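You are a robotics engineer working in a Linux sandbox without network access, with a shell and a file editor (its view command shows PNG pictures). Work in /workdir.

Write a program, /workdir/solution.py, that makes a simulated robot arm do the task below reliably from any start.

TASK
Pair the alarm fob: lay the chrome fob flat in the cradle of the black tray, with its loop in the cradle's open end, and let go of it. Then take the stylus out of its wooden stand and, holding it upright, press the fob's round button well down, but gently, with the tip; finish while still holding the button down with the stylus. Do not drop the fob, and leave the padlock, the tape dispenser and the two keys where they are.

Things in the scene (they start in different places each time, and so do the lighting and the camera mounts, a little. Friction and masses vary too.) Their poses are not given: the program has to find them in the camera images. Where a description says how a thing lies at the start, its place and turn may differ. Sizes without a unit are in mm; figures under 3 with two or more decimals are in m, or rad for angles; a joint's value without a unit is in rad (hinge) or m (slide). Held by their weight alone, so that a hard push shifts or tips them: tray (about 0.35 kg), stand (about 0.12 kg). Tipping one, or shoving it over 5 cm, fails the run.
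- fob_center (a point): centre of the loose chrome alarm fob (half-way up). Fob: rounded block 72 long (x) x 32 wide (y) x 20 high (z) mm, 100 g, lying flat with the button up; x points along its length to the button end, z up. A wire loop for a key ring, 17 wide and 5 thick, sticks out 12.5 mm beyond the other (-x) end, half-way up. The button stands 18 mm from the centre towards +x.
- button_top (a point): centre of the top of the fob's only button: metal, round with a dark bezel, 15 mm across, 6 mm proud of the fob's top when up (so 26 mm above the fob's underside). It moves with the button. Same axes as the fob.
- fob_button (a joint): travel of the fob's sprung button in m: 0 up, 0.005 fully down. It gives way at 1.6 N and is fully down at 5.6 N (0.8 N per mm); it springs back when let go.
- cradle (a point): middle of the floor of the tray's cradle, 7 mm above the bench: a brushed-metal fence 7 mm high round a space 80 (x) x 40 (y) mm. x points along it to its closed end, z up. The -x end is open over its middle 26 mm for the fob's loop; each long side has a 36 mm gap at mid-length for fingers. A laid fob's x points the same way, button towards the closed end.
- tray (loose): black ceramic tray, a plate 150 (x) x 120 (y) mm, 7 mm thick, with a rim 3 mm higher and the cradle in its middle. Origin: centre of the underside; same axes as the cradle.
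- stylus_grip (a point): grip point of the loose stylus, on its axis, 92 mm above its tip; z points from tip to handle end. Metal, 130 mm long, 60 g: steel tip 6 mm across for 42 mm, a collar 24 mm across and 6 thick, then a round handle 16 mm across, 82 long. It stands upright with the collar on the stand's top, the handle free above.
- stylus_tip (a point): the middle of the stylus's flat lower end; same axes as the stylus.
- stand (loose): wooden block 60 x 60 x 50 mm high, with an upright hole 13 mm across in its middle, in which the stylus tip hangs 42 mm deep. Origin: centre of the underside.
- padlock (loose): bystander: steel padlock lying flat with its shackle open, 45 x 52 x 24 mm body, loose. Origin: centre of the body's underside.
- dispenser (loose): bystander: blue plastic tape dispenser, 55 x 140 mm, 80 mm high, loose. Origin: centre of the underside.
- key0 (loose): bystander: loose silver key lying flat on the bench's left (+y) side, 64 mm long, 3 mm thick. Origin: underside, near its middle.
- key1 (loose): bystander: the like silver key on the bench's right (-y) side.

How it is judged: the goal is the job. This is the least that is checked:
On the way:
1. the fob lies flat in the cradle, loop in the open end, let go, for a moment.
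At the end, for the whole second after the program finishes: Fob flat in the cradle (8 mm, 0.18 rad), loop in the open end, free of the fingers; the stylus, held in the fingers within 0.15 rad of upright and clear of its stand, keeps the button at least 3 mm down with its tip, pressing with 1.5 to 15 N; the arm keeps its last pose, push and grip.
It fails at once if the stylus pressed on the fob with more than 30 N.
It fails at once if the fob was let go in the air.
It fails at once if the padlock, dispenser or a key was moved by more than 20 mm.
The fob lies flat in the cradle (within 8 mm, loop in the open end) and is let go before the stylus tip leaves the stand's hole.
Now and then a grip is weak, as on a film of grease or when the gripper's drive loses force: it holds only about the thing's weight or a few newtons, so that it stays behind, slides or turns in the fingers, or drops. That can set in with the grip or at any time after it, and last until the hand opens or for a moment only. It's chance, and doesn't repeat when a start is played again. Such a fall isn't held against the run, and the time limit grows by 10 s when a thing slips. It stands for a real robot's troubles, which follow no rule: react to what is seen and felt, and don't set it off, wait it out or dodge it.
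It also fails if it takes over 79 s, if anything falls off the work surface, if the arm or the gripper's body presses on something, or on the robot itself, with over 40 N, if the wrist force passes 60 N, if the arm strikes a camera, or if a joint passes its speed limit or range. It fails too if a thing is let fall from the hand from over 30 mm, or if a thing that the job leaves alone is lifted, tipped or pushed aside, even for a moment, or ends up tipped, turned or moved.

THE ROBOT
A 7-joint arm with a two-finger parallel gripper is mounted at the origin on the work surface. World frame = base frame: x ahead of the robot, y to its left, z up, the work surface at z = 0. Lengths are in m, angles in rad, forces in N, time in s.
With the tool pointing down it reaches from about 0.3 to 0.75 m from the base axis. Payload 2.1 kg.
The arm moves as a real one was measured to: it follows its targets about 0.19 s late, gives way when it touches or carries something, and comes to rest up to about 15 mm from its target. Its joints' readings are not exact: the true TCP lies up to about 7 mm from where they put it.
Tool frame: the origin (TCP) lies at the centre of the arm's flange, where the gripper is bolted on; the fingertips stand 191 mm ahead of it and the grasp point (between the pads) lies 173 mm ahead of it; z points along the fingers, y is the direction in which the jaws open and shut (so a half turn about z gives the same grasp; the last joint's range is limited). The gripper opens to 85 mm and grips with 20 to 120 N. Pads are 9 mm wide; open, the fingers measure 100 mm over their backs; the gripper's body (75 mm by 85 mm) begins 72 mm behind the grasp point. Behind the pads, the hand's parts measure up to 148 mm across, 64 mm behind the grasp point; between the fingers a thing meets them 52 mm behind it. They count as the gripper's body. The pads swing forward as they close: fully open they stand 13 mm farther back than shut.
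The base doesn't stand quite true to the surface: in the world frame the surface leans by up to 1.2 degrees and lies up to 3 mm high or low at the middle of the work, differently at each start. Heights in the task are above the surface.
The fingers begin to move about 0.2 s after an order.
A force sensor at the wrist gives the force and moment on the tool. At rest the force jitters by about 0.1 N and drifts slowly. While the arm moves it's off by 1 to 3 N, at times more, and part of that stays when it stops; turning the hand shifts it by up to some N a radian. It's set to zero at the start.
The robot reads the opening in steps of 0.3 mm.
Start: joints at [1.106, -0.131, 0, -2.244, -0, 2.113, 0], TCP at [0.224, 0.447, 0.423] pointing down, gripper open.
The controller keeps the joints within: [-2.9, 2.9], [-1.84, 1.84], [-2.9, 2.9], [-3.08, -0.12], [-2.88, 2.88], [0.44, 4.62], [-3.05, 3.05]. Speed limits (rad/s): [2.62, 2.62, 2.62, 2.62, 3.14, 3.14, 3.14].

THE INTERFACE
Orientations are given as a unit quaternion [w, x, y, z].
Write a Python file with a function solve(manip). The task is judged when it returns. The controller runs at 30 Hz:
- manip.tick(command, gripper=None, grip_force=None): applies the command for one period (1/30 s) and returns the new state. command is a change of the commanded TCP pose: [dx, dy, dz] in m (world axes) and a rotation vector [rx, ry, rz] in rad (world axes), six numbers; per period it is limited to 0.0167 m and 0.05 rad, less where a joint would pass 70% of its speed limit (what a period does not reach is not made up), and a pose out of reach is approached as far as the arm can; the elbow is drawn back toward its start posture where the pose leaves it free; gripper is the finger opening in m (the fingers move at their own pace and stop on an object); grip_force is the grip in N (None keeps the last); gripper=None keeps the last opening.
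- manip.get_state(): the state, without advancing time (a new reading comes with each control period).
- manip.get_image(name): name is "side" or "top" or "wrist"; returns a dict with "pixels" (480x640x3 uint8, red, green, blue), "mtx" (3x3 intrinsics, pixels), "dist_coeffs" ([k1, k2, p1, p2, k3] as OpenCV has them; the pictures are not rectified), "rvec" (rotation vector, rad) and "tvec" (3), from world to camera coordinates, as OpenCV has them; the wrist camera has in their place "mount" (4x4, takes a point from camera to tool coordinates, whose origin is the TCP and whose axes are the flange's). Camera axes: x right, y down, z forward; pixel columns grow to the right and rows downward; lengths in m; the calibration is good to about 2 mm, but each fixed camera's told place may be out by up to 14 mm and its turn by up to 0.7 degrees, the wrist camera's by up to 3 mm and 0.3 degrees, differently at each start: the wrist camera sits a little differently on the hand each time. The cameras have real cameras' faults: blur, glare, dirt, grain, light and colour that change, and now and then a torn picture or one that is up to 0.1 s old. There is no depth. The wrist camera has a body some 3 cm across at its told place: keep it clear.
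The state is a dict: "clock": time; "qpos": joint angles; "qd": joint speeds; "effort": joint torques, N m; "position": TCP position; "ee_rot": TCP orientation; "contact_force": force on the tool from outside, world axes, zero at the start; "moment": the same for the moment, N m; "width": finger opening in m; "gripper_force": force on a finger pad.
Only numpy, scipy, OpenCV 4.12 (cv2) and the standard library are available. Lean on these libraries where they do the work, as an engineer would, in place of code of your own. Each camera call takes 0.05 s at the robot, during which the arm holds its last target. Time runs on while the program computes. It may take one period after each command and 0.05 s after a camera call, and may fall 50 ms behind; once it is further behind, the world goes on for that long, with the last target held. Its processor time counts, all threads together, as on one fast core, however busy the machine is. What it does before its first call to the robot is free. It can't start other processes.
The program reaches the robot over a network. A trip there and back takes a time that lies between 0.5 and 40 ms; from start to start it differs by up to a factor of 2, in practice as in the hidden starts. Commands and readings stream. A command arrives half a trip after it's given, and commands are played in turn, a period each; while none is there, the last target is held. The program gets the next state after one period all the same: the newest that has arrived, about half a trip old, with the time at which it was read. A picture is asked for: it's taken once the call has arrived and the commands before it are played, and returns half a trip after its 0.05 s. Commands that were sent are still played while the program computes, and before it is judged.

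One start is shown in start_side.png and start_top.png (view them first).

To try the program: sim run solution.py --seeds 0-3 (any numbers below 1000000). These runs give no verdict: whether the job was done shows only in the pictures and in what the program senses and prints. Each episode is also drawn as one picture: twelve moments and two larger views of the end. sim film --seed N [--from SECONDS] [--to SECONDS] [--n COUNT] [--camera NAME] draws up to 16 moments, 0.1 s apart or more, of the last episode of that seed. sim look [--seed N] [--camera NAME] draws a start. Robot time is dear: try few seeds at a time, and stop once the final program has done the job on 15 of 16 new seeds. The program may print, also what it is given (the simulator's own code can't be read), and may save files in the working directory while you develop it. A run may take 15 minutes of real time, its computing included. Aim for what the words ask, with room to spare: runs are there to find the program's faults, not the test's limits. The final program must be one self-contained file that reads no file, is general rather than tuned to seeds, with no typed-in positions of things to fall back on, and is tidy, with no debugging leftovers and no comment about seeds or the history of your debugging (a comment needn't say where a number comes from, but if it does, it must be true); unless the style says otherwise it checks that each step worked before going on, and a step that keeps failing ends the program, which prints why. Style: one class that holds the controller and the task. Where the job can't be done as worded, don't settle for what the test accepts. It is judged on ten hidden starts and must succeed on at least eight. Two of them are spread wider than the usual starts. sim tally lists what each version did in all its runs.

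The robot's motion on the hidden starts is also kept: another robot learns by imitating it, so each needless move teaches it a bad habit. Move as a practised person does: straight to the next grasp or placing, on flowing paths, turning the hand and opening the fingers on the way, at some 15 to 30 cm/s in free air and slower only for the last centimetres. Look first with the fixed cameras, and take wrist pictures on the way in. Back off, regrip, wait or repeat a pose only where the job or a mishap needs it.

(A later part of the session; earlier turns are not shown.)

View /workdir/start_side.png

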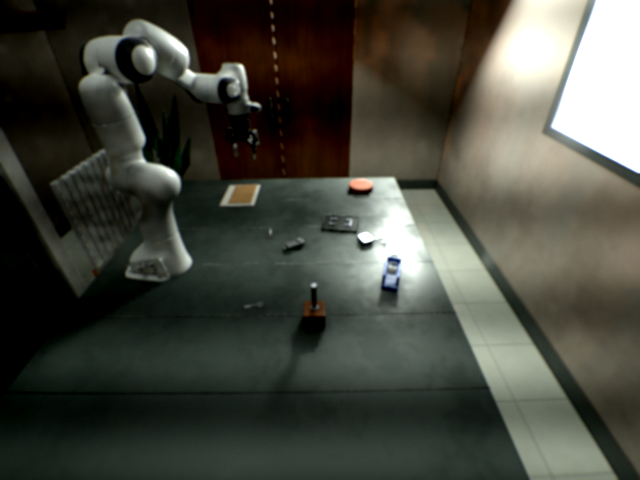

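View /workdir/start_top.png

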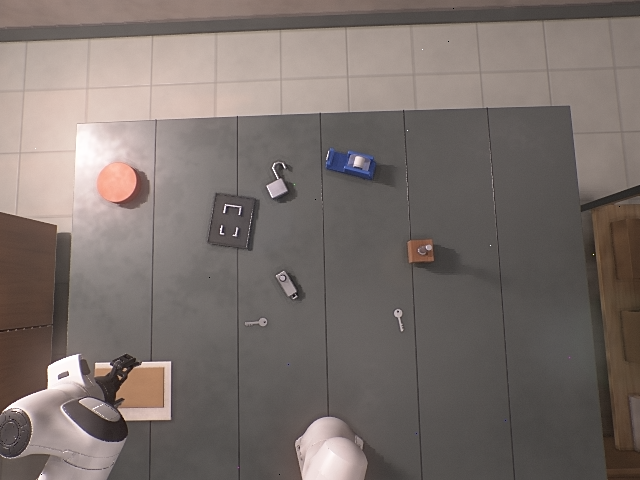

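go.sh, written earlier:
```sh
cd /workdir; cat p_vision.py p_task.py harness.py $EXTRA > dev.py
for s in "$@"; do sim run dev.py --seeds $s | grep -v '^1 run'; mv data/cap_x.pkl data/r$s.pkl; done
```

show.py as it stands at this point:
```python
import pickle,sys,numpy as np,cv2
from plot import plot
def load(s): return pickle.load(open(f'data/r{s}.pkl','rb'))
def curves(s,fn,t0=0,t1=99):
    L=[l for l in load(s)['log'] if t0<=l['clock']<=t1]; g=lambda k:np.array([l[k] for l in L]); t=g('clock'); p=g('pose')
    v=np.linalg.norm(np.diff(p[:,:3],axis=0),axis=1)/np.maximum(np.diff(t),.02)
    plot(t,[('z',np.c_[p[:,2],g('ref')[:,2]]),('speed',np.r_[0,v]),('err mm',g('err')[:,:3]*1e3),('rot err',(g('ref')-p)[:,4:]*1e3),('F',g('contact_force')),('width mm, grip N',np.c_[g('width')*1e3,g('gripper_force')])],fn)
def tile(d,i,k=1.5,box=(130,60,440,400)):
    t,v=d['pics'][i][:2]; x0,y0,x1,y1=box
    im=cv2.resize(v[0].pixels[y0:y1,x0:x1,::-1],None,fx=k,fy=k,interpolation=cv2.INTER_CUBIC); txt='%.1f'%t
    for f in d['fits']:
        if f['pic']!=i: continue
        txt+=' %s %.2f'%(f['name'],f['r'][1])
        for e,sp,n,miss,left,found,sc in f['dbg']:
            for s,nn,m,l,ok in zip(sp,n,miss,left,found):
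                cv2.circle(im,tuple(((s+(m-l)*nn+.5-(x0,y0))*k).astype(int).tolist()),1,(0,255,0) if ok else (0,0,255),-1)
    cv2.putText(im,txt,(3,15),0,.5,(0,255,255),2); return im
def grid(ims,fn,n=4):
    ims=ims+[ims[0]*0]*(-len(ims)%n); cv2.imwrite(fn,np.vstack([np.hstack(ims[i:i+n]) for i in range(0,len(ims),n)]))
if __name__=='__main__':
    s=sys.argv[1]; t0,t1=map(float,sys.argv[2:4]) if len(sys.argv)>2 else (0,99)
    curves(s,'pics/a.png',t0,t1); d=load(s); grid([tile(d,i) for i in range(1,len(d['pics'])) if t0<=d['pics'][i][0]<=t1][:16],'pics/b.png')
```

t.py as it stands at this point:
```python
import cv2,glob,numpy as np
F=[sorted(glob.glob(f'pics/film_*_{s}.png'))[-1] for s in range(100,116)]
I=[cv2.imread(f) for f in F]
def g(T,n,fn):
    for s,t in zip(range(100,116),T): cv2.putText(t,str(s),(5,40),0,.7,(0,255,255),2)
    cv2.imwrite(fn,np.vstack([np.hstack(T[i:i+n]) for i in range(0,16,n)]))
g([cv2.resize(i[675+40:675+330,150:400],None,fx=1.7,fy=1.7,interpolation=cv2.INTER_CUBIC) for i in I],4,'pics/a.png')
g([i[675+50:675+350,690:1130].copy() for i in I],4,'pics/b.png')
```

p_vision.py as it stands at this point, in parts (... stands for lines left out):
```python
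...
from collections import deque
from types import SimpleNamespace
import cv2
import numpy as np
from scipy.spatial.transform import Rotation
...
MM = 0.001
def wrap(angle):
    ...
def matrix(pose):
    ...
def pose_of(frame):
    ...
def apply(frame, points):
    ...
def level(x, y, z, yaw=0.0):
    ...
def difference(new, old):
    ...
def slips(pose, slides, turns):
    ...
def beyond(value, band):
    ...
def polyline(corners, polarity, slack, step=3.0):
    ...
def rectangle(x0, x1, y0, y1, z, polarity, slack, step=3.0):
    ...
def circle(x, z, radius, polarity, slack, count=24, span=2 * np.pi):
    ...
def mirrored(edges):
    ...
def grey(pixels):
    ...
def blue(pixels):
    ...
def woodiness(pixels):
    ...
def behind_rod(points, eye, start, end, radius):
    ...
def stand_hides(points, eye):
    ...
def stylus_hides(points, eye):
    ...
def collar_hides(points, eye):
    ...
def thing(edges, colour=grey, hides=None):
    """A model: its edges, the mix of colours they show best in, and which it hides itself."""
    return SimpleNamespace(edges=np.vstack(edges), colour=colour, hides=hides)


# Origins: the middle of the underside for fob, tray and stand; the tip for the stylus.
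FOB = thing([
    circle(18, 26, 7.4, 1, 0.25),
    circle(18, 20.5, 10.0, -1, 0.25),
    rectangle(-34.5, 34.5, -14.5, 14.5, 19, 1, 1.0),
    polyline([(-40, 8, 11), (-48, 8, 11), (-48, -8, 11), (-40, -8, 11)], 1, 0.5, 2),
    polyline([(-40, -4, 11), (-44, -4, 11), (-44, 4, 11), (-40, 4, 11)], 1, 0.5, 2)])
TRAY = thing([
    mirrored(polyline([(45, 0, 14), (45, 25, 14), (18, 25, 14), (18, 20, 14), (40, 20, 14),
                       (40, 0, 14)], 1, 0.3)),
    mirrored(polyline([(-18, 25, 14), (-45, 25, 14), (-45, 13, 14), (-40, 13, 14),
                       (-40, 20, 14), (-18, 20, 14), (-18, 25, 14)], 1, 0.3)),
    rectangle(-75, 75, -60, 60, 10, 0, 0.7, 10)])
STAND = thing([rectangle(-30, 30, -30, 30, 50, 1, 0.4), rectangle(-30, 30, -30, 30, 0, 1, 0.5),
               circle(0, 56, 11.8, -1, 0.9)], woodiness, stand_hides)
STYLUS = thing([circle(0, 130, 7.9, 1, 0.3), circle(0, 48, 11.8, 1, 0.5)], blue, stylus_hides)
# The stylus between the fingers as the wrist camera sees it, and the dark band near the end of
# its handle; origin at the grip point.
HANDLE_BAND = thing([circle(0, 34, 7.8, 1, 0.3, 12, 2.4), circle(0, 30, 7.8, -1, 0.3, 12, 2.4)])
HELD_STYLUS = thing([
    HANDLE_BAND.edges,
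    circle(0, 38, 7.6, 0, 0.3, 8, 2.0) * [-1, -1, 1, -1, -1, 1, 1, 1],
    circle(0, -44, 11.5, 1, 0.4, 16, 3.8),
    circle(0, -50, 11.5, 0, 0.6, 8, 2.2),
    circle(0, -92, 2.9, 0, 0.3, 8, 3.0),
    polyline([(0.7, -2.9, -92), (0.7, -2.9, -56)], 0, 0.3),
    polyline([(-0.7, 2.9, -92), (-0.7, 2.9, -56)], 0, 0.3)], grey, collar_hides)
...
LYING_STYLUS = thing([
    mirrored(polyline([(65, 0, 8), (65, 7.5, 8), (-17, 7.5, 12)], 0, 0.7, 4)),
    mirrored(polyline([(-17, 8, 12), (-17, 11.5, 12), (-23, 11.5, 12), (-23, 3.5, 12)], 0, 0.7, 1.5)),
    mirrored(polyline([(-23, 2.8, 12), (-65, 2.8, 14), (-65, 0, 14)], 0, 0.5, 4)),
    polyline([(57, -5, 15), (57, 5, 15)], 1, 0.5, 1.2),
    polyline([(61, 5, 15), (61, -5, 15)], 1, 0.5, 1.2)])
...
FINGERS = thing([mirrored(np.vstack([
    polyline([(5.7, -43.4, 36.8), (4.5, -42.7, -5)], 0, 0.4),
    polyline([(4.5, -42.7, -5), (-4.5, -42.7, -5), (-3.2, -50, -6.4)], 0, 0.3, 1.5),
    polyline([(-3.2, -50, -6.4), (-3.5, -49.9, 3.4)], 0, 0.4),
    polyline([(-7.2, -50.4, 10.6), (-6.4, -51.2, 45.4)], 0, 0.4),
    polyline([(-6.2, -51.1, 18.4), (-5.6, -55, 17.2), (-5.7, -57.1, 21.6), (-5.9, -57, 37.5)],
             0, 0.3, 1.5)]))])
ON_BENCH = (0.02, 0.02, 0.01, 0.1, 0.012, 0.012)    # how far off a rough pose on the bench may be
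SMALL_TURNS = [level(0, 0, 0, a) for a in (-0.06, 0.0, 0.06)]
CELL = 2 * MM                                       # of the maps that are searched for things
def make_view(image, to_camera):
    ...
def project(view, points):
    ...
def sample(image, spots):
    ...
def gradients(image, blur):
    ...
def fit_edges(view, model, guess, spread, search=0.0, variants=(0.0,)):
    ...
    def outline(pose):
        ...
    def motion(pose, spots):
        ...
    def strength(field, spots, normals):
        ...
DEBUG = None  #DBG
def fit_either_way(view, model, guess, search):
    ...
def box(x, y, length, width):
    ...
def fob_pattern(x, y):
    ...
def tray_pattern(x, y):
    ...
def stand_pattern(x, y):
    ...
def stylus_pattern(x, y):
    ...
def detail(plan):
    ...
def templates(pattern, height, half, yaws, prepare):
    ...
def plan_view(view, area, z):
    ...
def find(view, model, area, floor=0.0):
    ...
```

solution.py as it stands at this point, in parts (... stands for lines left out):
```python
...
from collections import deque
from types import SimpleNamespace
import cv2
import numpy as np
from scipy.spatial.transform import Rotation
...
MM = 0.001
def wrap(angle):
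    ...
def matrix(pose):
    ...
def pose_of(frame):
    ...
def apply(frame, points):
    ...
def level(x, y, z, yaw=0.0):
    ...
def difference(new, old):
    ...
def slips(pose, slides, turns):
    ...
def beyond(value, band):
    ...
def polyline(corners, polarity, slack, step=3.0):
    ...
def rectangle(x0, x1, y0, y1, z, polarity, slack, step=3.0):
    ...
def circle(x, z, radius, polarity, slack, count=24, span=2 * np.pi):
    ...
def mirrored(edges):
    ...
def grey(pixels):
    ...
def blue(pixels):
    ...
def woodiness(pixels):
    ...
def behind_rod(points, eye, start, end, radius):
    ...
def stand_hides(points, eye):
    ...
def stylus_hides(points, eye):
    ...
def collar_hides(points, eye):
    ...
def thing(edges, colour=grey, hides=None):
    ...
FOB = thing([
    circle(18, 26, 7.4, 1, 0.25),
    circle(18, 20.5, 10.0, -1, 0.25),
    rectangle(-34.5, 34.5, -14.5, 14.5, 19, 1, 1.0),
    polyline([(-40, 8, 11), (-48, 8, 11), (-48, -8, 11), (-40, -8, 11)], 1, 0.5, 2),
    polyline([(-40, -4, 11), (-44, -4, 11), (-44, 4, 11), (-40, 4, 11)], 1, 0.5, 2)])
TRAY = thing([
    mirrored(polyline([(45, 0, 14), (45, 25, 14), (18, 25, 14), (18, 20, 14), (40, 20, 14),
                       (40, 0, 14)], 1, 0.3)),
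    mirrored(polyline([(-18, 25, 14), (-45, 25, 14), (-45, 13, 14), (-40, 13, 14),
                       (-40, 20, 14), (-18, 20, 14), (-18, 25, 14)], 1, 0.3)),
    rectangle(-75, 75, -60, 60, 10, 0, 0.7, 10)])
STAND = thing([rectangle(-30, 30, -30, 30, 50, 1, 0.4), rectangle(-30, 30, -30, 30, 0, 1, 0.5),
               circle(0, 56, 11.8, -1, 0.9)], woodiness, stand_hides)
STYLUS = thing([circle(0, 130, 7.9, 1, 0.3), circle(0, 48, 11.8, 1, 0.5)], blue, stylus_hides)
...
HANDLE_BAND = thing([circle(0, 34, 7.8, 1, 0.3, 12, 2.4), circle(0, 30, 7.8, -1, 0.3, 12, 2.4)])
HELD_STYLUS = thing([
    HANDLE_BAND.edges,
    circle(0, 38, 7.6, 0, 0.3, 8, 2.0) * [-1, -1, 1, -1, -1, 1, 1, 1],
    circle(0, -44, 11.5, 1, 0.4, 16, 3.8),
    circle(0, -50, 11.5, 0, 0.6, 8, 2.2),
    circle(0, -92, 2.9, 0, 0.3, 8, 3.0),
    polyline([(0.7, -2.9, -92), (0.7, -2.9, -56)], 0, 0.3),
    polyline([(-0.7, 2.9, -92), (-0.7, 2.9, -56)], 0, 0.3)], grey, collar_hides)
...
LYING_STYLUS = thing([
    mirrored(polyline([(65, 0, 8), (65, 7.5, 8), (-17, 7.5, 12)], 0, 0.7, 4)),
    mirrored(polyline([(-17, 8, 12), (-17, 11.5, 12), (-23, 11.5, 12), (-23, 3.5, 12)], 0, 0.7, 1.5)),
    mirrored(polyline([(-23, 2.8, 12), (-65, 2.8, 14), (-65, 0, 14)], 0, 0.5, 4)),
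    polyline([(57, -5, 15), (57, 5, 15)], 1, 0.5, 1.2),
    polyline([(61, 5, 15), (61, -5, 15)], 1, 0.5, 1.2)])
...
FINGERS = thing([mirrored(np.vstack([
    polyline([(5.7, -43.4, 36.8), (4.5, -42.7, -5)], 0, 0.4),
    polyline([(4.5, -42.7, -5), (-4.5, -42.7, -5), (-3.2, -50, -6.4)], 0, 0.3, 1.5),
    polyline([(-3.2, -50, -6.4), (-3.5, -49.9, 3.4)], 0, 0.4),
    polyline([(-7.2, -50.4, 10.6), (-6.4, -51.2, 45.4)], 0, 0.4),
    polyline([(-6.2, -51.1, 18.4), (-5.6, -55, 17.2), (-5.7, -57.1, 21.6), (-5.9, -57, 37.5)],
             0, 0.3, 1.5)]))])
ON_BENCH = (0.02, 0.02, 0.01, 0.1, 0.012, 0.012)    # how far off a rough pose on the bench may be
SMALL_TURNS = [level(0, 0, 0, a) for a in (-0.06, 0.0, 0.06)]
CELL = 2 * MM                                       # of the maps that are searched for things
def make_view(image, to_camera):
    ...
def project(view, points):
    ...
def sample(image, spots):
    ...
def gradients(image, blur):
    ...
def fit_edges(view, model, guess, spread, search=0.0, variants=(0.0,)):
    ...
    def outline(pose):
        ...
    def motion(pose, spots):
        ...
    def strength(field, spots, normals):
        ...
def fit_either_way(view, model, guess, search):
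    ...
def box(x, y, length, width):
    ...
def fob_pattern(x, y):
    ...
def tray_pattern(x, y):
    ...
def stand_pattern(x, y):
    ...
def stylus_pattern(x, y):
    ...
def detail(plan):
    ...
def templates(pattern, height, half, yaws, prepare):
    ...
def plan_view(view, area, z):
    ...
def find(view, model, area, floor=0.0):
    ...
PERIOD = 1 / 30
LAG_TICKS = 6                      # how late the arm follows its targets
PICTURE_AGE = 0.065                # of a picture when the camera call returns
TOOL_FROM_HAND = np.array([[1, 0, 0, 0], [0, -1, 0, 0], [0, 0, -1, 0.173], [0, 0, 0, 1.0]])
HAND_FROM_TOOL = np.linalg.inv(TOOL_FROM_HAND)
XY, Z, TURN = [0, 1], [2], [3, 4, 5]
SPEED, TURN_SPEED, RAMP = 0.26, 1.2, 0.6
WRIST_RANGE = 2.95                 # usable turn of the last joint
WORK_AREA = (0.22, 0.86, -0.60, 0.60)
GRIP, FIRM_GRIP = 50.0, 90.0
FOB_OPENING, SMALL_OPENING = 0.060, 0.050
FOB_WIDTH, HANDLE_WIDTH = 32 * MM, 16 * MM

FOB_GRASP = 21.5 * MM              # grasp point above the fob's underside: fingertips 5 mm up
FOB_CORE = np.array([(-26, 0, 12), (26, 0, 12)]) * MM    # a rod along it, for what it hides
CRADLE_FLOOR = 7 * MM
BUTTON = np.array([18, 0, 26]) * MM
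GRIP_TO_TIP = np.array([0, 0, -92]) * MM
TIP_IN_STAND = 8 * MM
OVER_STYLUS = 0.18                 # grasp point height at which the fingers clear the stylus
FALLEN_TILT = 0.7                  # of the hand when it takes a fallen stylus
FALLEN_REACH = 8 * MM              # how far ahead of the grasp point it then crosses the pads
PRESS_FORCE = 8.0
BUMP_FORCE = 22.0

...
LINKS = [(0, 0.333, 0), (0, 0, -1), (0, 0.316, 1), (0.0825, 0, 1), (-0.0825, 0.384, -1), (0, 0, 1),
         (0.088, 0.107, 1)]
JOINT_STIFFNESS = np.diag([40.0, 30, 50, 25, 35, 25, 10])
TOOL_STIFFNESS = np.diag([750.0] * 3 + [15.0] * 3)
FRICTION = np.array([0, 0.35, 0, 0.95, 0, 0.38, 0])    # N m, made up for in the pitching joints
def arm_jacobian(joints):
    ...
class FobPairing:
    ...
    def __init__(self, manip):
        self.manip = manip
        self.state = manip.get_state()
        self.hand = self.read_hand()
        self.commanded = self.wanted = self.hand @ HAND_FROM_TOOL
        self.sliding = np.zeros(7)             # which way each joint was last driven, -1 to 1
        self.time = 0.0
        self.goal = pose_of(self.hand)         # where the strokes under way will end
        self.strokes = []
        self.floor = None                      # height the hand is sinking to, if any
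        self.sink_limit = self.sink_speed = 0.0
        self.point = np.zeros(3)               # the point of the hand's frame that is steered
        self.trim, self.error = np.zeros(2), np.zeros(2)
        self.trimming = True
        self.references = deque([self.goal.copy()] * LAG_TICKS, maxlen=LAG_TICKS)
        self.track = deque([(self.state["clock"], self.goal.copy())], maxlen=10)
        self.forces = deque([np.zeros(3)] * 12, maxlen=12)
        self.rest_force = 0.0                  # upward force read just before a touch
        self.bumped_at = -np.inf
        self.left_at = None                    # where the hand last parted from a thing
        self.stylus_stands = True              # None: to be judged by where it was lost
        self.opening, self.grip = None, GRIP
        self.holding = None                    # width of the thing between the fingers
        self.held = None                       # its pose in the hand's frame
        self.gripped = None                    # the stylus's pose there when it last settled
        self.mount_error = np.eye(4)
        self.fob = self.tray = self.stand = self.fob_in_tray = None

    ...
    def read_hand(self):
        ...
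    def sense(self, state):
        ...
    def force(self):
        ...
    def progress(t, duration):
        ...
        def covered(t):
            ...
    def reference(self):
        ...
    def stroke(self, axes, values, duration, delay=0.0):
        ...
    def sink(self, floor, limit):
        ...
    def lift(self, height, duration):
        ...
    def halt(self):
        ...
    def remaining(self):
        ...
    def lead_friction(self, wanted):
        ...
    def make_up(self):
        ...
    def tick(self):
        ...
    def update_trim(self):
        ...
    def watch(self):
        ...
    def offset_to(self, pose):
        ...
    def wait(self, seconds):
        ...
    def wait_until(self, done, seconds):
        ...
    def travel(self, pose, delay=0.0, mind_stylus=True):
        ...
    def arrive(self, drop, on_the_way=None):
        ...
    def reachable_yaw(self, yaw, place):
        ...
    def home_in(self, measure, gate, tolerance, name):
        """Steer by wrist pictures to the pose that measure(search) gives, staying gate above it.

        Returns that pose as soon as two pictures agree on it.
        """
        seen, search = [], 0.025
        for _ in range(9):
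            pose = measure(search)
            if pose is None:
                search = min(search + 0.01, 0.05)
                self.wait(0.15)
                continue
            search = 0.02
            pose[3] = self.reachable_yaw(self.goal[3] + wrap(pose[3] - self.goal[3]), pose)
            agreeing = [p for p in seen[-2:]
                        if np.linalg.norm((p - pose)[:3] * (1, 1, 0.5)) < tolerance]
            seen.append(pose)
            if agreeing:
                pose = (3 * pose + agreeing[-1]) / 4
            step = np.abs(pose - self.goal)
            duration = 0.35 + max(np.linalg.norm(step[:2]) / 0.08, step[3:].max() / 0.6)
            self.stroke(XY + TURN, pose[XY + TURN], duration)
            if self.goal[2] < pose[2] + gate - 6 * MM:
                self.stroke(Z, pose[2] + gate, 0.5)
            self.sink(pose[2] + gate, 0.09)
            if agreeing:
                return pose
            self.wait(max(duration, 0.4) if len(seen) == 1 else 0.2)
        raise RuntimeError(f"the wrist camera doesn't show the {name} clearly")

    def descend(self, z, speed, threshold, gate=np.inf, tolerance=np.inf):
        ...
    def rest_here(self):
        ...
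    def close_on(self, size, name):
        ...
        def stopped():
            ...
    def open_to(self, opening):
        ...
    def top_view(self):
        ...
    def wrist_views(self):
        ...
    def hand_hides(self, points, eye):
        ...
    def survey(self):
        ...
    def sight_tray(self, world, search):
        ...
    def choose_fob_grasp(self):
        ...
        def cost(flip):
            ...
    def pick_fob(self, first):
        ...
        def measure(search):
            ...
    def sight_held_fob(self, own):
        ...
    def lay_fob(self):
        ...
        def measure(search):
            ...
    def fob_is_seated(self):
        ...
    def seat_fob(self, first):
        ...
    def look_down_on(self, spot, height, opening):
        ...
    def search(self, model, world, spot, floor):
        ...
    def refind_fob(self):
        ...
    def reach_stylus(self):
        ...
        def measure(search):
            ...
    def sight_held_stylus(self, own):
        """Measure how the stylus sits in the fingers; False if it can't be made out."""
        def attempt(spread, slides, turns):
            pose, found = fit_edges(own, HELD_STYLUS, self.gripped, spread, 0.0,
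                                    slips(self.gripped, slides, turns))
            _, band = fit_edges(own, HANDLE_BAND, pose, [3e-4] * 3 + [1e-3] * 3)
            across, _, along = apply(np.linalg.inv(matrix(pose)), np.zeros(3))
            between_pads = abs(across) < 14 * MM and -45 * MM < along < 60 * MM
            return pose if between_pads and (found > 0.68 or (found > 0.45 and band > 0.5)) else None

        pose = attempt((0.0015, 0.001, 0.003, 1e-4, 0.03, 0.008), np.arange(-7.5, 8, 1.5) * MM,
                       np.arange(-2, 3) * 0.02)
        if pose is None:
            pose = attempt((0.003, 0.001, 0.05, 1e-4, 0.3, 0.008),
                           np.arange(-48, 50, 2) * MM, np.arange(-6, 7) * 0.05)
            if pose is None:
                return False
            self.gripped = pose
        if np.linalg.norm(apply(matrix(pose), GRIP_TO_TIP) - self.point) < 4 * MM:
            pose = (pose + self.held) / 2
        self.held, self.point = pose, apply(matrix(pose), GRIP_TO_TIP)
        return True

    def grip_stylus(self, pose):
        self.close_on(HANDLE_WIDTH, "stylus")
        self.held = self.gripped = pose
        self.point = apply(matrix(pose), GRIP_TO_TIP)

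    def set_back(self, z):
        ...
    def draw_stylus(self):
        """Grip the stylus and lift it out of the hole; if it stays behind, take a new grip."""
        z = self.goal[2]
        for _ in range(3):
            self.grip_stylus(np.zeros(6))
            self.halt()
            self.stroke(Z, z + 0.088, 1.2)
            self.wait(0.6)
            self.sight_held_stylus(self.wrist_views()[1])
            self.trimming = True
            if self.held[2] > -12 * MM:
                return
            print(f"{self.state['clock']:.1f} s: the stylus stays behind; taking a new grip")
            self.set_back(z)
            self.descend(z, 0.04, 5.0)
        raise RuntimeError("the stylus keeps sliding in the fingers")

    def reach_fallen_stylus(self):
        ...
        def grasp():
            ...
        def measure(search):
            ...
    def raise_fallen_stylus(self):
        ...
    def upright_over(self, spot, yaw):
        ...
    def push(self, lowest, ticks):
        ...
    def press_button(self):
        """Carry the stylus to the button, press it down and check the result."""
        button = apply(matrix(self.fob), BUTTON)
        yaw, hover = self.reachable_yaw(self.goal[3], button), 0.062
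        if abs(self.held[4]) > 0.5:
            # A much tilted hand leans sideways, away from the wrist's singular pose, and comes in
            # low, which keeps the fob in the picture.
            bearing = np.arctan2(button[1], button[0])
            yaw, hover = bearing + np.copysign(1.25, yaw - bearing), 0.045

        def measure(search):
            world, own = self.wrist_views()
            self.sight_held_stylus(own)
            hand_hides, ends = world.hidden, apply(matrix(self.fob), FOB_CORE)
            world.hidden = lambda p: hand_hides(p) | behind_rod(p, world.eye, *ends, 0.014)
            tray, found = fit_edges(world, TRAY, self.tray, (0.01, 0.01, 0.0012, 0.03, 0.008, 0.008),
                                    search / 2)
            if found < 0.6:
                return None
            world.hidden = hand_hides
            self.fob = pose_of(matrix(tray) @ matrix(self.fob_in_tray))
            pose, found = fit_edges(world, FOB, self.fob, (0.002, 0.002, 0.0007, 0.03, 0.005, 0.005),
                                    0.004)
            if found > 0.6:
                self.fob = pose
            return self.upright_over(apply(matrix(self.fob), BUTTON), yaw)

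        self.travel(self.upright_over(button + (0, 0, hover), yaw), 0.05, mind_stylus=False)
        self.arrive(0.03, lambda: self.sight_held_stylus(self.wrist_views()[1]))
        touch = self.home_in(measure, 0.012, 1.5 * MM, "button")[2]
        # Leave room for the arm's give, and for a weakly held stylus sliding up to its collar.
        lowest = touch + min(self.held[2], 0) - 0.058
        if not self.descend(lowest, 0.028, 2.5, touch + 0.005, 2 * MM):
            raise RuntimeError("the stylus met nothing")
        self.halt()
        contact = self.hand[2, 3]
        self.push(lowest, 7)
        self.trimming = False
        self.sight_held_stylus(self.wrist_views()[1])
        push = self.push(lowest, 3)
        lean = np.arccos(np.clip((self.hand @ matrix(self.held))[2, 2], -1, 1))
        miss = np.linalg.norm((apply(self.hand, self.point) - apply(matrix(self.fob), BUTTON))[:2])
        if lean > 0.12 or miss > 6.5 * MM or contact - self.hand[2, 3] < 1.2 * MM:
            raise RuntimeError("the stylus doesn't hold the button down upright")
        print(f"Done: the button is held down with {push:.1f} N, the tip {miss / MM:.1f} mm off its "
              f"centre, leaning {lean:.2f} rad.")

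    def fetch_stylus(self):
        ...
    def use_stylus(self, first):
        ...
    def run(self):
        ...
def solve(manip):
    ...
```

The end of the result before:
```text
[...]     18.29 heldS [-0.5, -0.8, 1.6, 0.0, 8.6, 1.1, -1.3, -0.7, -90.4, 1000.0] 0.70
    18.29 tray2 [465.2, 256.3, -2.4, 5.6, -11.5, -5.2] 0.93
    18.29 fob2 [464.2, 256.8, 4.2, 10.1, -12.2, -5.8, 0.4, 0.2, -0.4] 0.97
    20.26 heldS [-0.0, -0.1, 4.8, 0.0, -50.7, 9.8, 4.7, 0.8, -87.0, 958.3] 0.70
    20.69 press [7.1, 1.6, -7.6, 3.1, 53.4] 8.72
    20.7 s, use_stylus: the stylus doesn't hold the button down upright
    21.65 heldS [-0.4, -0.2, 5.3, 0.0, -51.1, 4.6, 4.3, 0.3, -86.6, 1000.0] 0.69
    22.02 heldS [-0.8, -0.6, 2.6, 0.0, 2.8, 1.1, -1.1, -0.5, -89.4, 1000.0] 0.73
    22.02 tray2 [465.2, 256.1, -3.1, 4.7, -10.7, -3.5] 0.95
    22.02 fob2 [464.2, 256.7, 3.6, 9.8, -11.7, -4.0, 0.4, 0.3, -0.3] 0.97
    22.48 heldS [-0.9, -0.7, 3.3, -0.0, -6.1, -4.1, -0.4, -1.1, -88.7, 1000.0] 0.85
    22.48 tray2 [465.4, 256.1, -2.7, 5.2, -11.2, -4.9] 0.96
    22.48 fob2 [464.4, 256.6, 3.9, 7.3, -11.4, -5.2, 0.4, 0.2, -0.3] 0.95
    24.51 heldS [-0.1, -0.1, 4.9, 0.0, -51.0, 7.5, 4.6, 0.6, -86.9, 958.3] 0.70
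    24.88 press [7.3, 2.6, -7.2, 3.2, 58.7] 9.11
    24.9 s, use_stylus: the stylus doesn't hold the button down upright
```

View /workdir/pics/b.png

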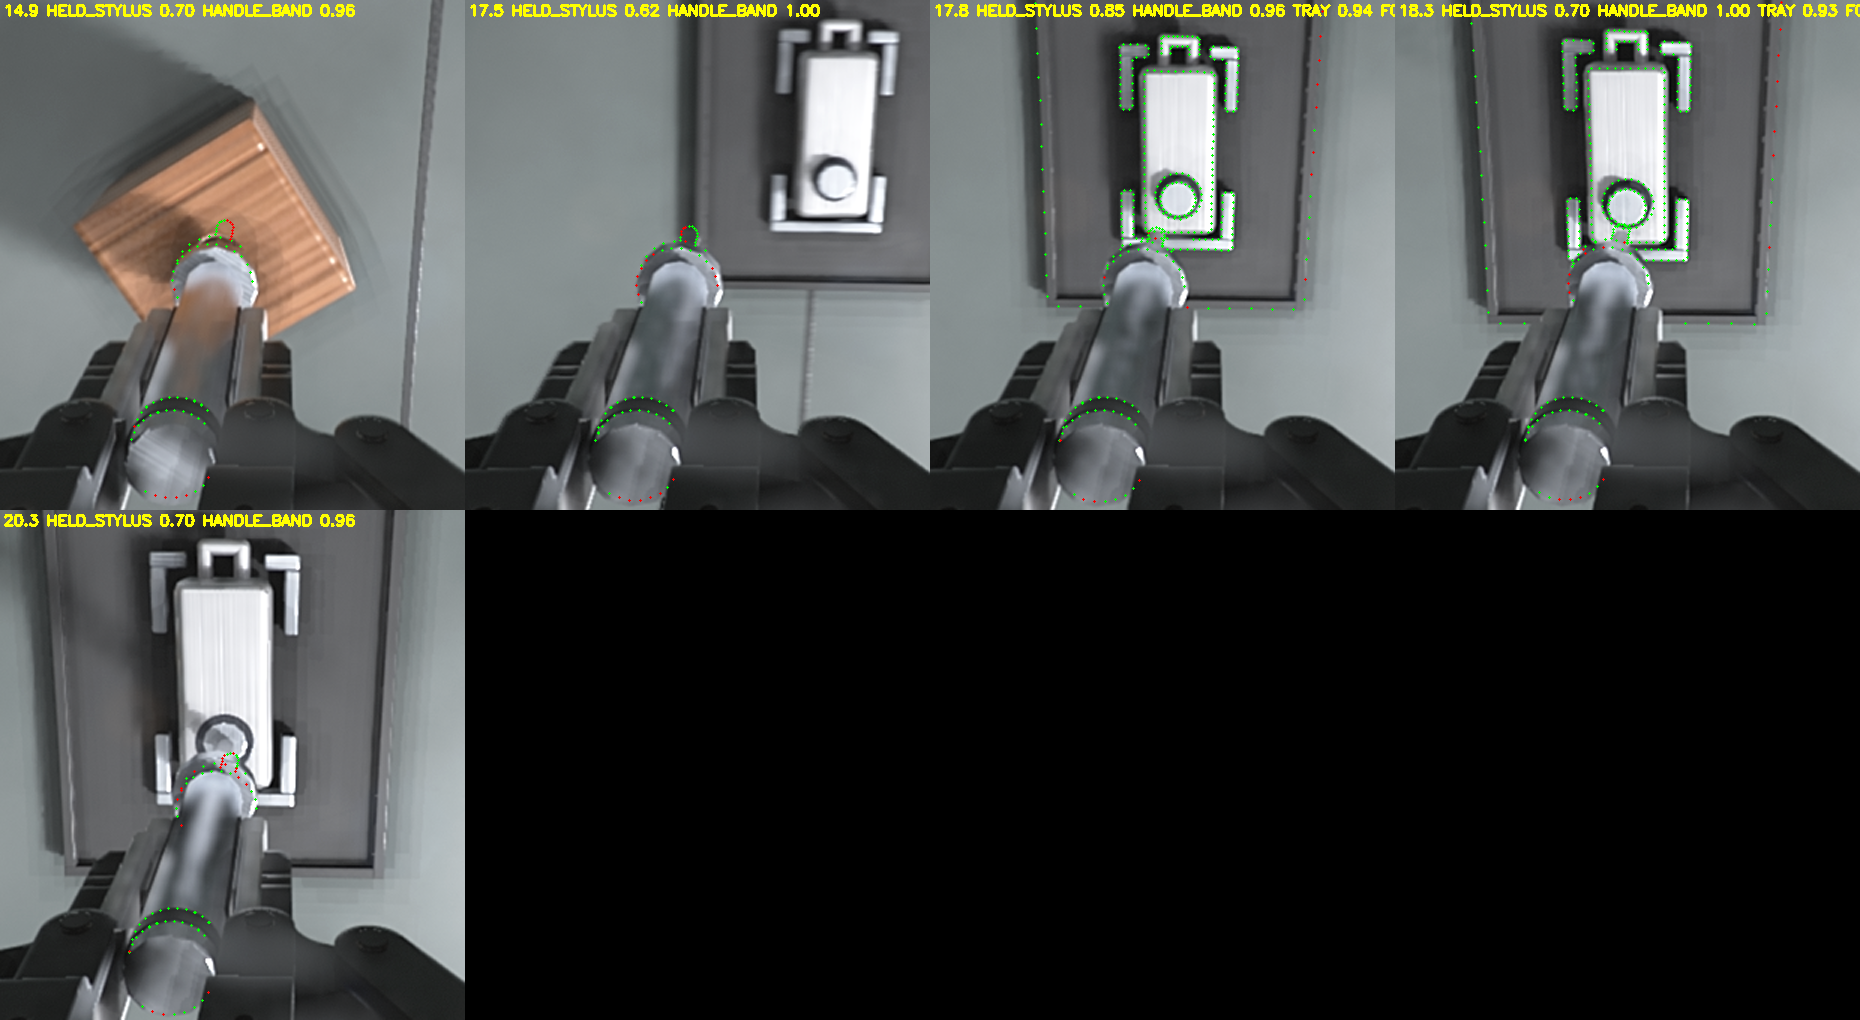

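```bash
cd /workdir; python3 - <<'E'
s=open('p_task.py').read()
s=s.replace('''        if np.linalg.norm(apply(matrix(pose), GRIP_TO_TIP) - self.point) < 4 * MM:
            pose = (pose + self.held) / 2
        self.held, self.point = pose, apply(matrix(pose), GRIP_TO_TIP)
''','''        # The band shows any slip plainly. While it stays put, the fits are of one and the same pose.
        now, before = project(own, [apply(matrix(p), BAND_FRONT) for p in (pose, self.held)])
        if np.linalg.norm(now - before) > 3.0:
            self.sightings = []
        self.sightings.append(pose)
        self.held = np.median(self.sightings, axis=0)
        self.point = apply(matrix(self.held), GRIP_TO_TIP)
''')
s=s.replace("        self.held = self.gripped = pose\n","        self.held, self.gripped, self.sightings = pose, pose, []\n")
s=s.replace("        self.mount_error = np.eye(4)\n","        self.sightings = []                    # fits of that pose since it last slipped\n        self.mount_error = np.eye(4)\n")
s=s.replace("TIP_IN_STAND = 8","BAND_FRONT = np.array([-8, 0, 32]) * MM\nTIP_IN_STAND = 8")
s=s.replace("z + 0.088, 1.2","z + 0.098, 1.25").replace("button), 0.062","button), 0.068").replace("self.arrive(0.03, lambda","self.arrive(0.034, lambda").replace("yaw - bearing), 0.045","yaw - bearing), 0.05")
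s=s.replace('''        if lean > 0.12 or miss > 6.5 * MM or contact - self.hand[2, 3] < 1.2 * MM:
            raise RuntimeError("the stylus doesn't hold the button down upright")
''','''        if contact - self.hand[2, 3] < 1.2 * MM:
            raise RuntimeError("the button didn't give way")
        if lean > 0.12 or miss > 6.5 * MM:
            raise RuntimeError(f"the stylus leans {lean:.2f} rad, {miss / MM:.1f} mm off the button's centre")
''')
open('p_task.py','w').write(s)
E
cat > t.py <<'E'
exec(open('p_vision.py').read()+open('p_task.py').read())
import pickle
for s in [114,1,3,4,5,6,7,8,10,12,13,14,15,16,17,0]:
    d=pickle.load(open(f'data/r{s}.pkl','rb')); o=FobPairing.__new__(FobPairing); o.note=lambda *a:0
    o.held=o.gripped=np.zeros(6); o.sightings=[]; out=[]
    for p in [p for p in d['pics'] if p[3]<.02][:6]:
        ok=o.sight_held_stylus(p[1][1]); out.append('%d/%d:%.1f,%.0f'%(ok,len(o.sightings),o.point[0]*1e3,o.point[2]*1e3) if hasattr(o,'point') else '-')
    print(s,out)
E
python3 t.py; cat p_vision.py p_task.py | grep -v '#DBG' > solution.py; awk 'length>110' solution.py; sim run solution.py --seeds 114 | grep -v drawn; EXTRA=x_drop.py bash go.sh 12 | grep -E 'ran|peaks| s, |Done|Stop|press|drawn'
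```

```text
114 ['1/1:-2.2,-92', '1/2:-1.4,-91', '1/3:-0.6,-90', '1/4:-0.9,-90', '1/5:-0.6,-90', '1/6:-0.2,-89']
1 ['1/1:0.3,-97', '1/2:0.8,-97', '1/3:1.2,-96', '1/4:1.1,-96', '1/5:1.0,-96']
3 ['1/1:9.6,-96', '1/2:8.4,-96', '1/3:7.4,-96', '1/4:7.1,-96', '1/5:7.4,-96']
4 ['1/1:3.1,-104', '1/1:2.5,-99', '1/2:-0.4,-99', '1/3:-1.7,-99', '1/4:-1.7,-99', '1/5:-1.7,-99']
5 ['1/1:-0.5,-91', '0/1:-0.5,-91', '0/1:-0.5,-91', '0/1:-0.5,-91', '0/1:-0.5,-91', '0/1:-0.5,-91']
6 ['1/1:-0.6,-91', '1/2:-0.1,-91', '1/3:-0.4,-91', '1/4:-0.0,-91', '1/5:0.3,-91']
7 ['1/1:-0.9,-105', '0/1:-0.9,-105', '0/1:-0.9,-105', '1/1:-9.5,-94', '1/2:-9.4,-95', '1/3:-9.3,-94']
8 ['1/1:0.3,-91', '1/2:0.8,-91', '1/3:0.2,-91', '1/4:0.4,-91', '1/5:0.2,-91']
10 ['1/1:-1.8,-93', '1/2:-0.6,-92', '1/3:0.3,-93', '1/4:0.5,-93', '1/5:0.7,-93']
12 ['1/1:2.0,-93', '0/1:2.0,-93', '0/1:2.0,-93', '0/1:2.0,-93', '0/1:2.0,-93', '0/1:2.0,-93']
13 ['1/1:-0.0,-93', '1/2:0.4,-93', '1/3:0.8,-93', '1/4:0.9,-93', '1/5:0.8,-93']
14 ['1/1:-1.4,-92', '1/2:-1.3,-91', '1/3:-1.2,-90', '1/4:-1.3,-90', '1/5:-1.2,-90']
15 ['1/1:15.5,-93', '1/2:15.3,-93', '1/3:15.2,-93', '1/4:15.2,-93', '1/5:15.1,-93', '1/6:15.0,-93']
16 ['1/1:-0.3,-93', '1/2:-0.2,-93', '1/3:-0.1,-93', '1/4:0.1,-93', '1/5:0.4,-93', '1/6:0.7,-93']
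17 ['1/1:0.9,-94', '1/2:1.2,-93', '1/3:1.5,-92', '1/4:1.2,-92', '1/1:0.2,-66']
0 ['1/1:-0.9,-96']
seed 114: ran (22.22 s, 0.23 s of it while the program computed)
  peaks (forces smoothed over 0.04 s; joint_speed as a share of its limit): {'wrist_N': 10.27, 'joint_speed': 0.25}
  printed:
    Done: the button is held down with 8.1 N, the tip 2.0 mm off its centre, leaning 0.00 rad.
1 run
seed 12: ran (29.8 s, 0.21 s of it while the program computed)
  peaks (forces smoothed over 0.04 s; joint_speed as a share of its limit): {'wrist_N': 7.17, 'joint_speed': 0.38}
    15.7 s, use_stylus: it slipped out of the fingers
    28.49 press [1.8, -1.1, -4.9, 3.7, 11.8] 7.65
    Done: the button is held down with 7.7 N, the tip 2.1 mm off its centre, leaning 0.01 rad.
seed 12 drawn, picture: /workdir/pics/film_89_12.png
```

```bash
cd /workdir; cat > t.py <<'E'
exec(open('p_vision.py').read()+open('p_task.py').read())
from show import *
ims=[]
for s in [3,4]:
    d=load(s); d['fits']=[]; o=FobPairing.__new__(FobPairing); o.note=lambda *a:print(s,np.round(a[1]*1e3,1).tolist(),a[2])
    o.held=o.gripped=np.zeros(6); o.sightings=[]
    for i in [i for i,p in enumerate(d['pics']) if p[3]<.02][:5]:
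        DEBUG=[]; o.sight_held_stylus(d['pics'][i][1][1]); d['fits'].append(dict(pic=i,name='',dbg=DEBUG[-2:-1],r=(0,0))); ims.append(tile(d,i,3.6,(215,195,315,410)))
grid(ims,'pics/b.png',5)
E
python3 t.py
```

View /workdir/pics/b.png

```text
3 [1.3, -1.1, 4.4, -0.0, 3.7, -0.4, 1.0, -1.2, -87.6, 41.7] 0.5070422535211268
3 [0.1, 0.2, -4.3, 0.0, -103.9, 4.5, 9.6, 0.6, -95.8, 916.7] 0.6901408450704225
3 [-0.1, 0.1, -5.5, 0.0, -80.1, 8.0, 7.2, 0.9, -97.2, 833.3] 0.7384615384615385
3 [-0.6, 0.4, -4.4, 0.0, -81.7, 7.7, 6.9, 1.1, -96.1, 791.7] 0.7538461538461538
3 [-0.5, 0.3, -4.6, 0.0, -81.0, 7.5, 6.9, 1.0, -96.3, 791.7] 0.7384615384615385
3 [0.3, 0.0, -5.8, 0.0, -85.0, 7.8, 8.1, 0.7, -97.4, 750.0] 0.7076923076923077
4 [-1.1, 0.1, -3.3, 0.0, 24.6, -3.8, -3.4, -0.3, -95.2, 41.7] 0.4225352112676056
4 [-1.3, 0.1, -12.5, 0.0, -47.9, 2.2, 3.1, 0.3, -104.4, 916.7] 0.647887323943662
4 [-0.1, -0.4, -7.4, 0.0, -28.2, 5.1, 2.5, 0.0, -99.4, 958.3] 0.6461538461538462
4 [-1.9, -0.1, -7.0, -0.0, 16.6, 10.9, -3.4, 0.9, -99.0, 958.3] 0.7538461538461538
4 [-1.5, -0.4, -6.6, 0.0, 2.0, 0.9, -1.7, -0.3, -98.6, 958.3] 0.7846153846153846
4 [-1.5, -0.4, -6.7, 0.0, 1.0, 1.1, -1.6, -0.3, -98.7, 958.3] 0.7538461538461538
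```

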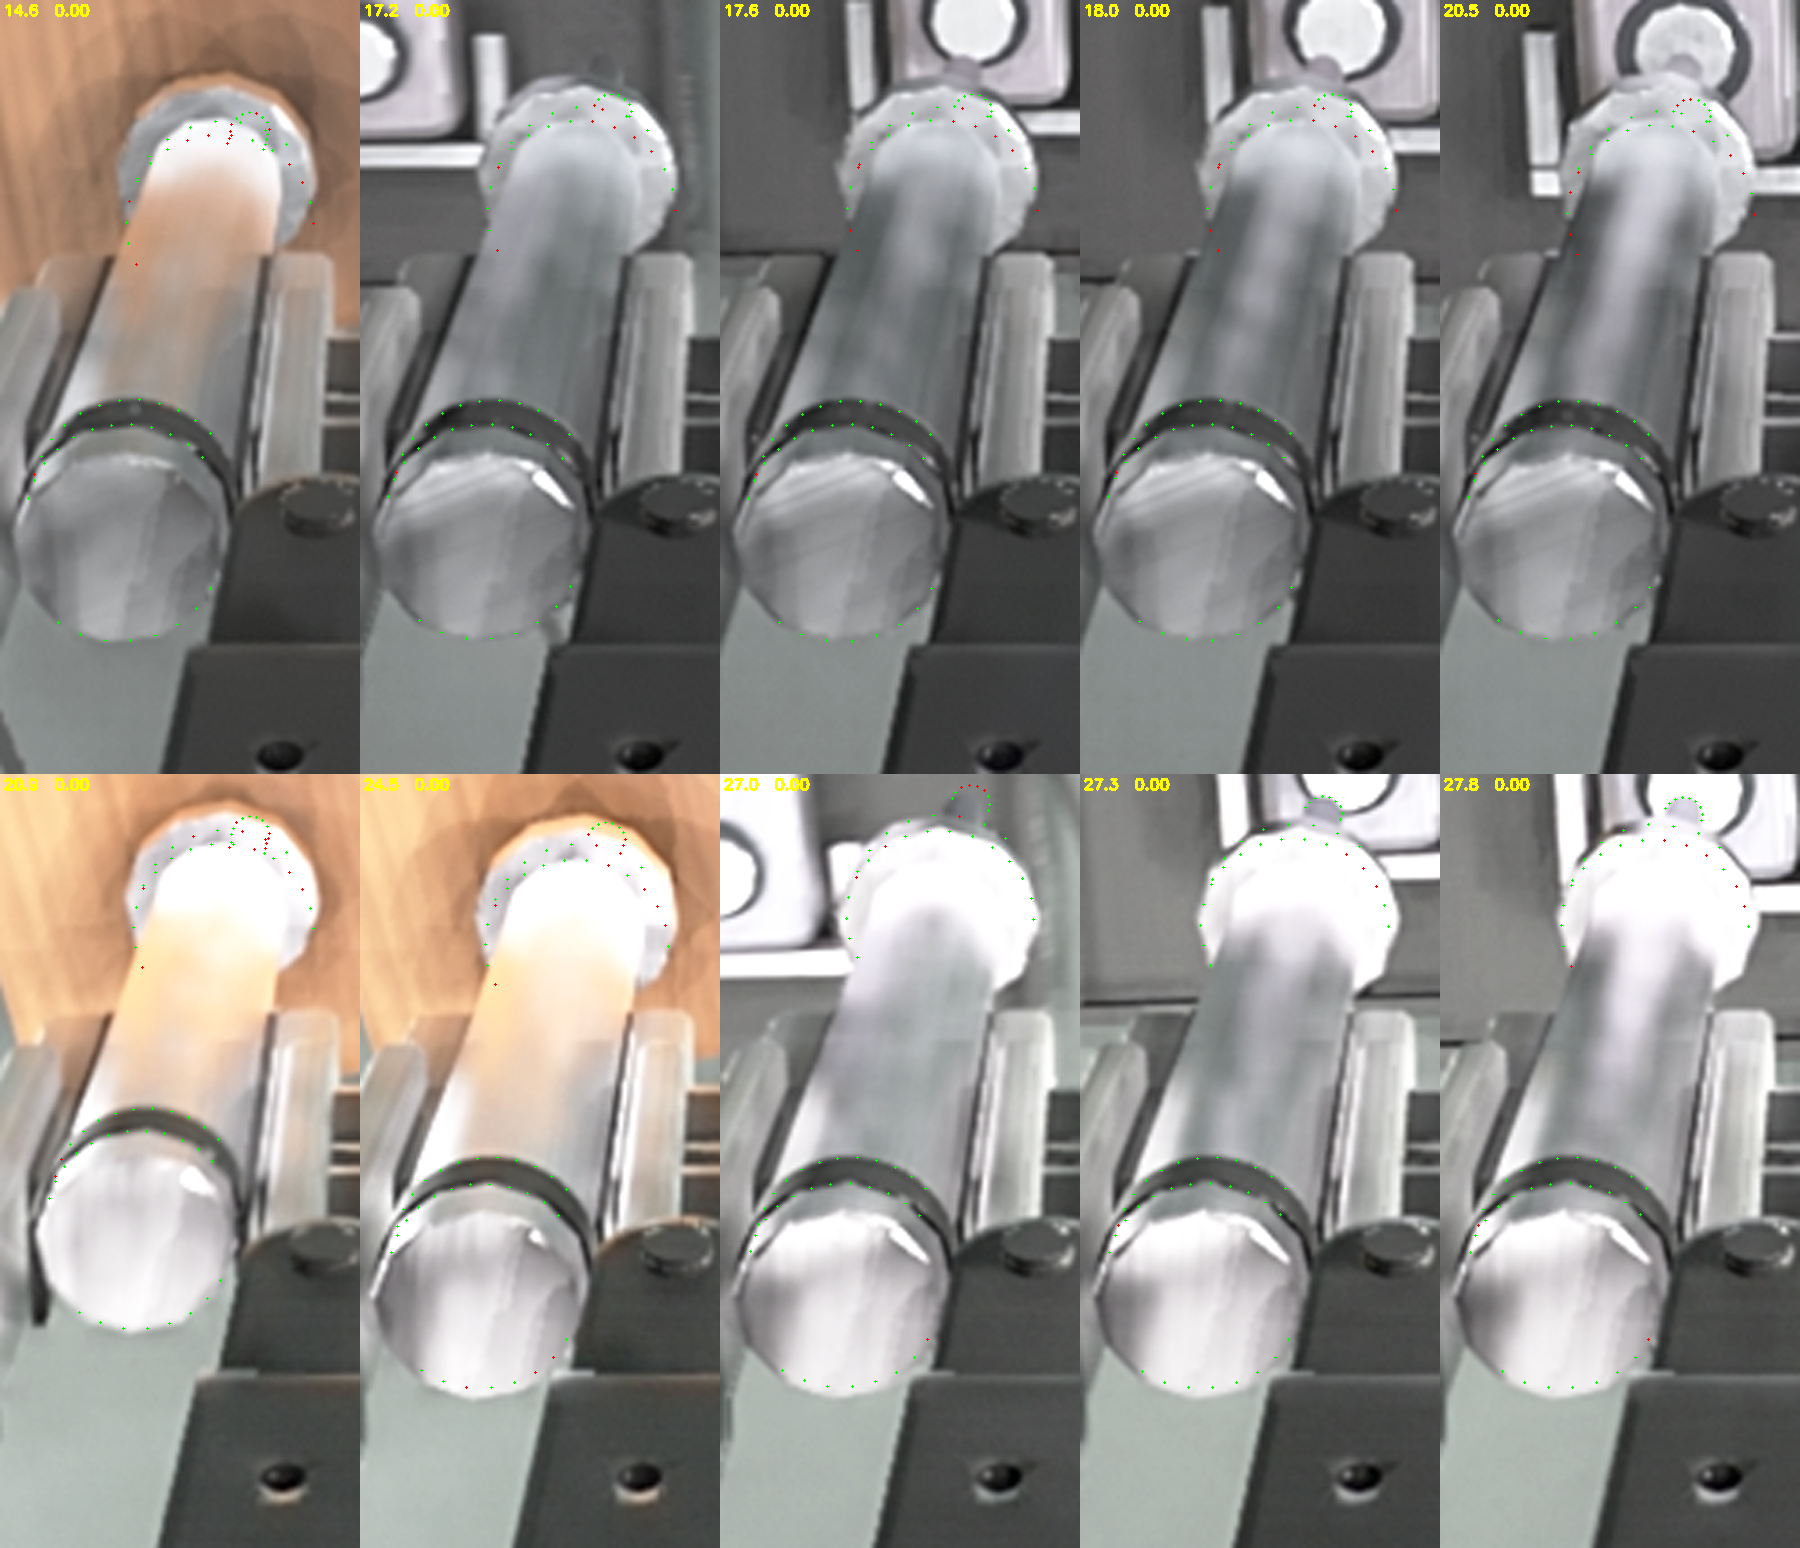

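```bash
cd /workdir; python3 - <<'E'
v=open('p_vision.py').read()
v=v.replace("], grey, collar_hides)","], blue, collar_hides)").replace("    circle(0, -50, 11.5","    circle(0, -44, 7.8, 1, 0.4, 8, 2.4),\n    circle(0, -50, 11.5")
open('p_vision.py','w').write(v)
s=open('p_task.py').read()
s=s.replace("np.arange(-7.5, 8, 1.5) * MM","np.arange(-12, 12.5, 1.5) * MM").replace("np.arange(-6, 7) * 0.05","np.arange(-10, 11) * 0.03").replace("np.arange(-48, 50, 2)","np.arange(-48, 32, 2)")
s=s.replace('''            if pose is None:
                return False
            self.gripped = pose
''','''        if pose is None:
            return False
''').replace("# the stylus's pose there when it last settled","# the stylus's pose there when it was gripped").replace("# fits of that pose since it last slipped","# fits of the held stylus since it last slipped")
s=s.replace("found > 0.68 or (found > 0.45","found > 0.72 or (found > 0.45")
open('p_task.py','w').write(s)
E
cat > t.py <<'E'
exec(open('p_vision.py').read()+open('p_task.py').read())
import pickle,time
for s in ['r%d'%i for i in (114,1,3,4,6,7,8,10,13,14,15,16,17,9,18,11,2,5,12)]+['d0','d2','d11','d18']:
    d=pickle.load(open(f'data/{s}.pkl','rb')); o=FobPairing.__new__(FobPairing); N=[]; o.note=lambda *a:N.append(a)
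    out=[]; o.sightings=[]
    for p in [p for p in d['pics'] if p[3]<.02][:6]:
        if not hasattr(p[1][1],'hidden'): p[1][1].hidden=None
        o.gripped=np.array([0,0,-.008,0,np.pi/2-.7,0]) if abs(p[2][-1][1][4])>.4 or (s in('r2','r5','r11','r12') and out) else np.zeros(6)
        if not out: o.held=o.gripped
        N.clear(); t=time.time(); ok=o.sight_held_stylus(p[1][1]); out.append('%s%.1f,%.0f q%.2f'%('' if ok and len(N)==1 else 'W' if ok else 'X',N[-1][1][6]*1e3,N[-1][1][8]*1e3,N[-1][2]))
    print(s,' | '.join(out),round(time.time()-t,3))
E
python3 t.py
```

```text
r114 -1.1,-88 q0.68 | -0.5,-89 q0.71 | -0.5,-88 q0.87 | -0.7,-89 q0.85 | -0.9,-88 q0.80 | -0.4,-88 q0.82 0.018
r1 0.6,-97 q0.75 | 1.0,-96 q0.81 | 1.0,-96 q0.87 | 1.0,-96 q0.87 | 0.6,-96 q0.82 0.018
r3 0.3,-96 q0.81 | 0.4,-97 q0.80 | 0.8,-97 q0.92 | 0.9,-97 q0.87 | 0.6,-97 q0.84 0.018
r4 W-3.0,-104 q0.76 | -4.9,-95 q0.73 | -4.1,-96 q0.75 | -2.9,-95 q0.80 | -2.6,-95 q0.71 | -3.3,-95 q0.65 0.018
r6 -0.7,-92 q0.56 | 0.6,-91 q0.71 | -0.3,-92 q0.85 | -0.0,-91 q0.75 | 0.6,-92 q0.75 0.018
r7 W0.1,-105 q0.84 | 2.4,-93 q0.85 | 2.9,-93 q0.86 | 2.7,-93 q0.86 | 2.6,-94 q0.89 | 2.8,-93 q0.80 0.018
r8 0.2,-91 q0.78 | 1.0,-90 q0.82 | -0.3,-91 q0.76 | 0.9,-90 q0.82 | 0.2,-91 q0.62 0.018
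r10 0.8,-93 q0.81 | 1.0,-92 q0.84 | 0.6,-93 q0.90 | 0.9,-93 q0.91 | 1.2,-92 q0.80 0.018
r13 0.5,-94 q0.82 | 0.8,-93 q0.77 | 1.2,-93 q0.86 | 1.2,-93 q0.84 | 0.9,-93 q0.80 0.018
r14 -1.3,-92 q0.70 | -1.3,-90 q0.67 | -1.0,-90 q0.78 | -1.5,-90 q0.81 | -0.8,-90 q0.77 0.018
r15 W15.3,-93 q0.84 | W15.0,-92 q0.73 | W15.0,-93 q0.82 | 4.3,-96 q0.59 | 3.1,-96 q0.59 | W15.0,-93 q0.78 0.129
r16 -0.5,-93 q0.73 | -0.0,-93 q0.68 | 0.8,-92 q0.78 | 0.4,-93 q0.81 | 0.9,-92 q0.76 | 1.3,-92 q0.75 0.018
r17 1.1,-94 q0.78 | 1.5,-92 q0.89 | 1.3,-92 q0.87 | 1.0,-92 q0.84 | W0.4,-66 q0.72 0.129
r9 1.7,-92 q0.86 | 1.9,-92 q0.90 | 1.9,-93 q0.86 | 1.6,-93 q0.86 | 2.1,-93 q0.86 | 1.6,-93 q0.80 0.019
r18 -0.6,-90 q0.81 0.019
r11 1.8,-92 q0.70 | -66.4,-65 q0.65 | -67.0,-65 q0.75 | -67.1,-64 q0.76 | -67.2,-64 q0.76 | -66.3,-65 q0.72 0.018
r2 0.4,-92 q0.75 | X-48.7,-76 q0.45 | -68.1,-64 q0.74 | -68.2,-63 q0.72 | -68.4,-63 q0.67 | W-73.4,-57 q0.60 0.133
r5 -0.1,-91 q0.79 | -65.2,-65 q0.56 | X-57.0,-74 q0.68 | W-57.4,-74 q0.73 | X-54.1,-73 q0.68 | X-57.2,-73 q0.70 0.132
r12 2.9,-93 q0.82 | X-70.6,-81 q0.47 | -70.9,-66 q0.70 | -69.8,-68 q0.77 | -70.3,-67 q0.76 | -70.5,-67 q0.76 0.018
d0 0.0,-95 q0.67 0.018
d2 1.7,-91 q0.80 0.018
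d11 -2.0,-91 q0.84 0.019
d18 -0.6,-90 q0.81 0.018
```

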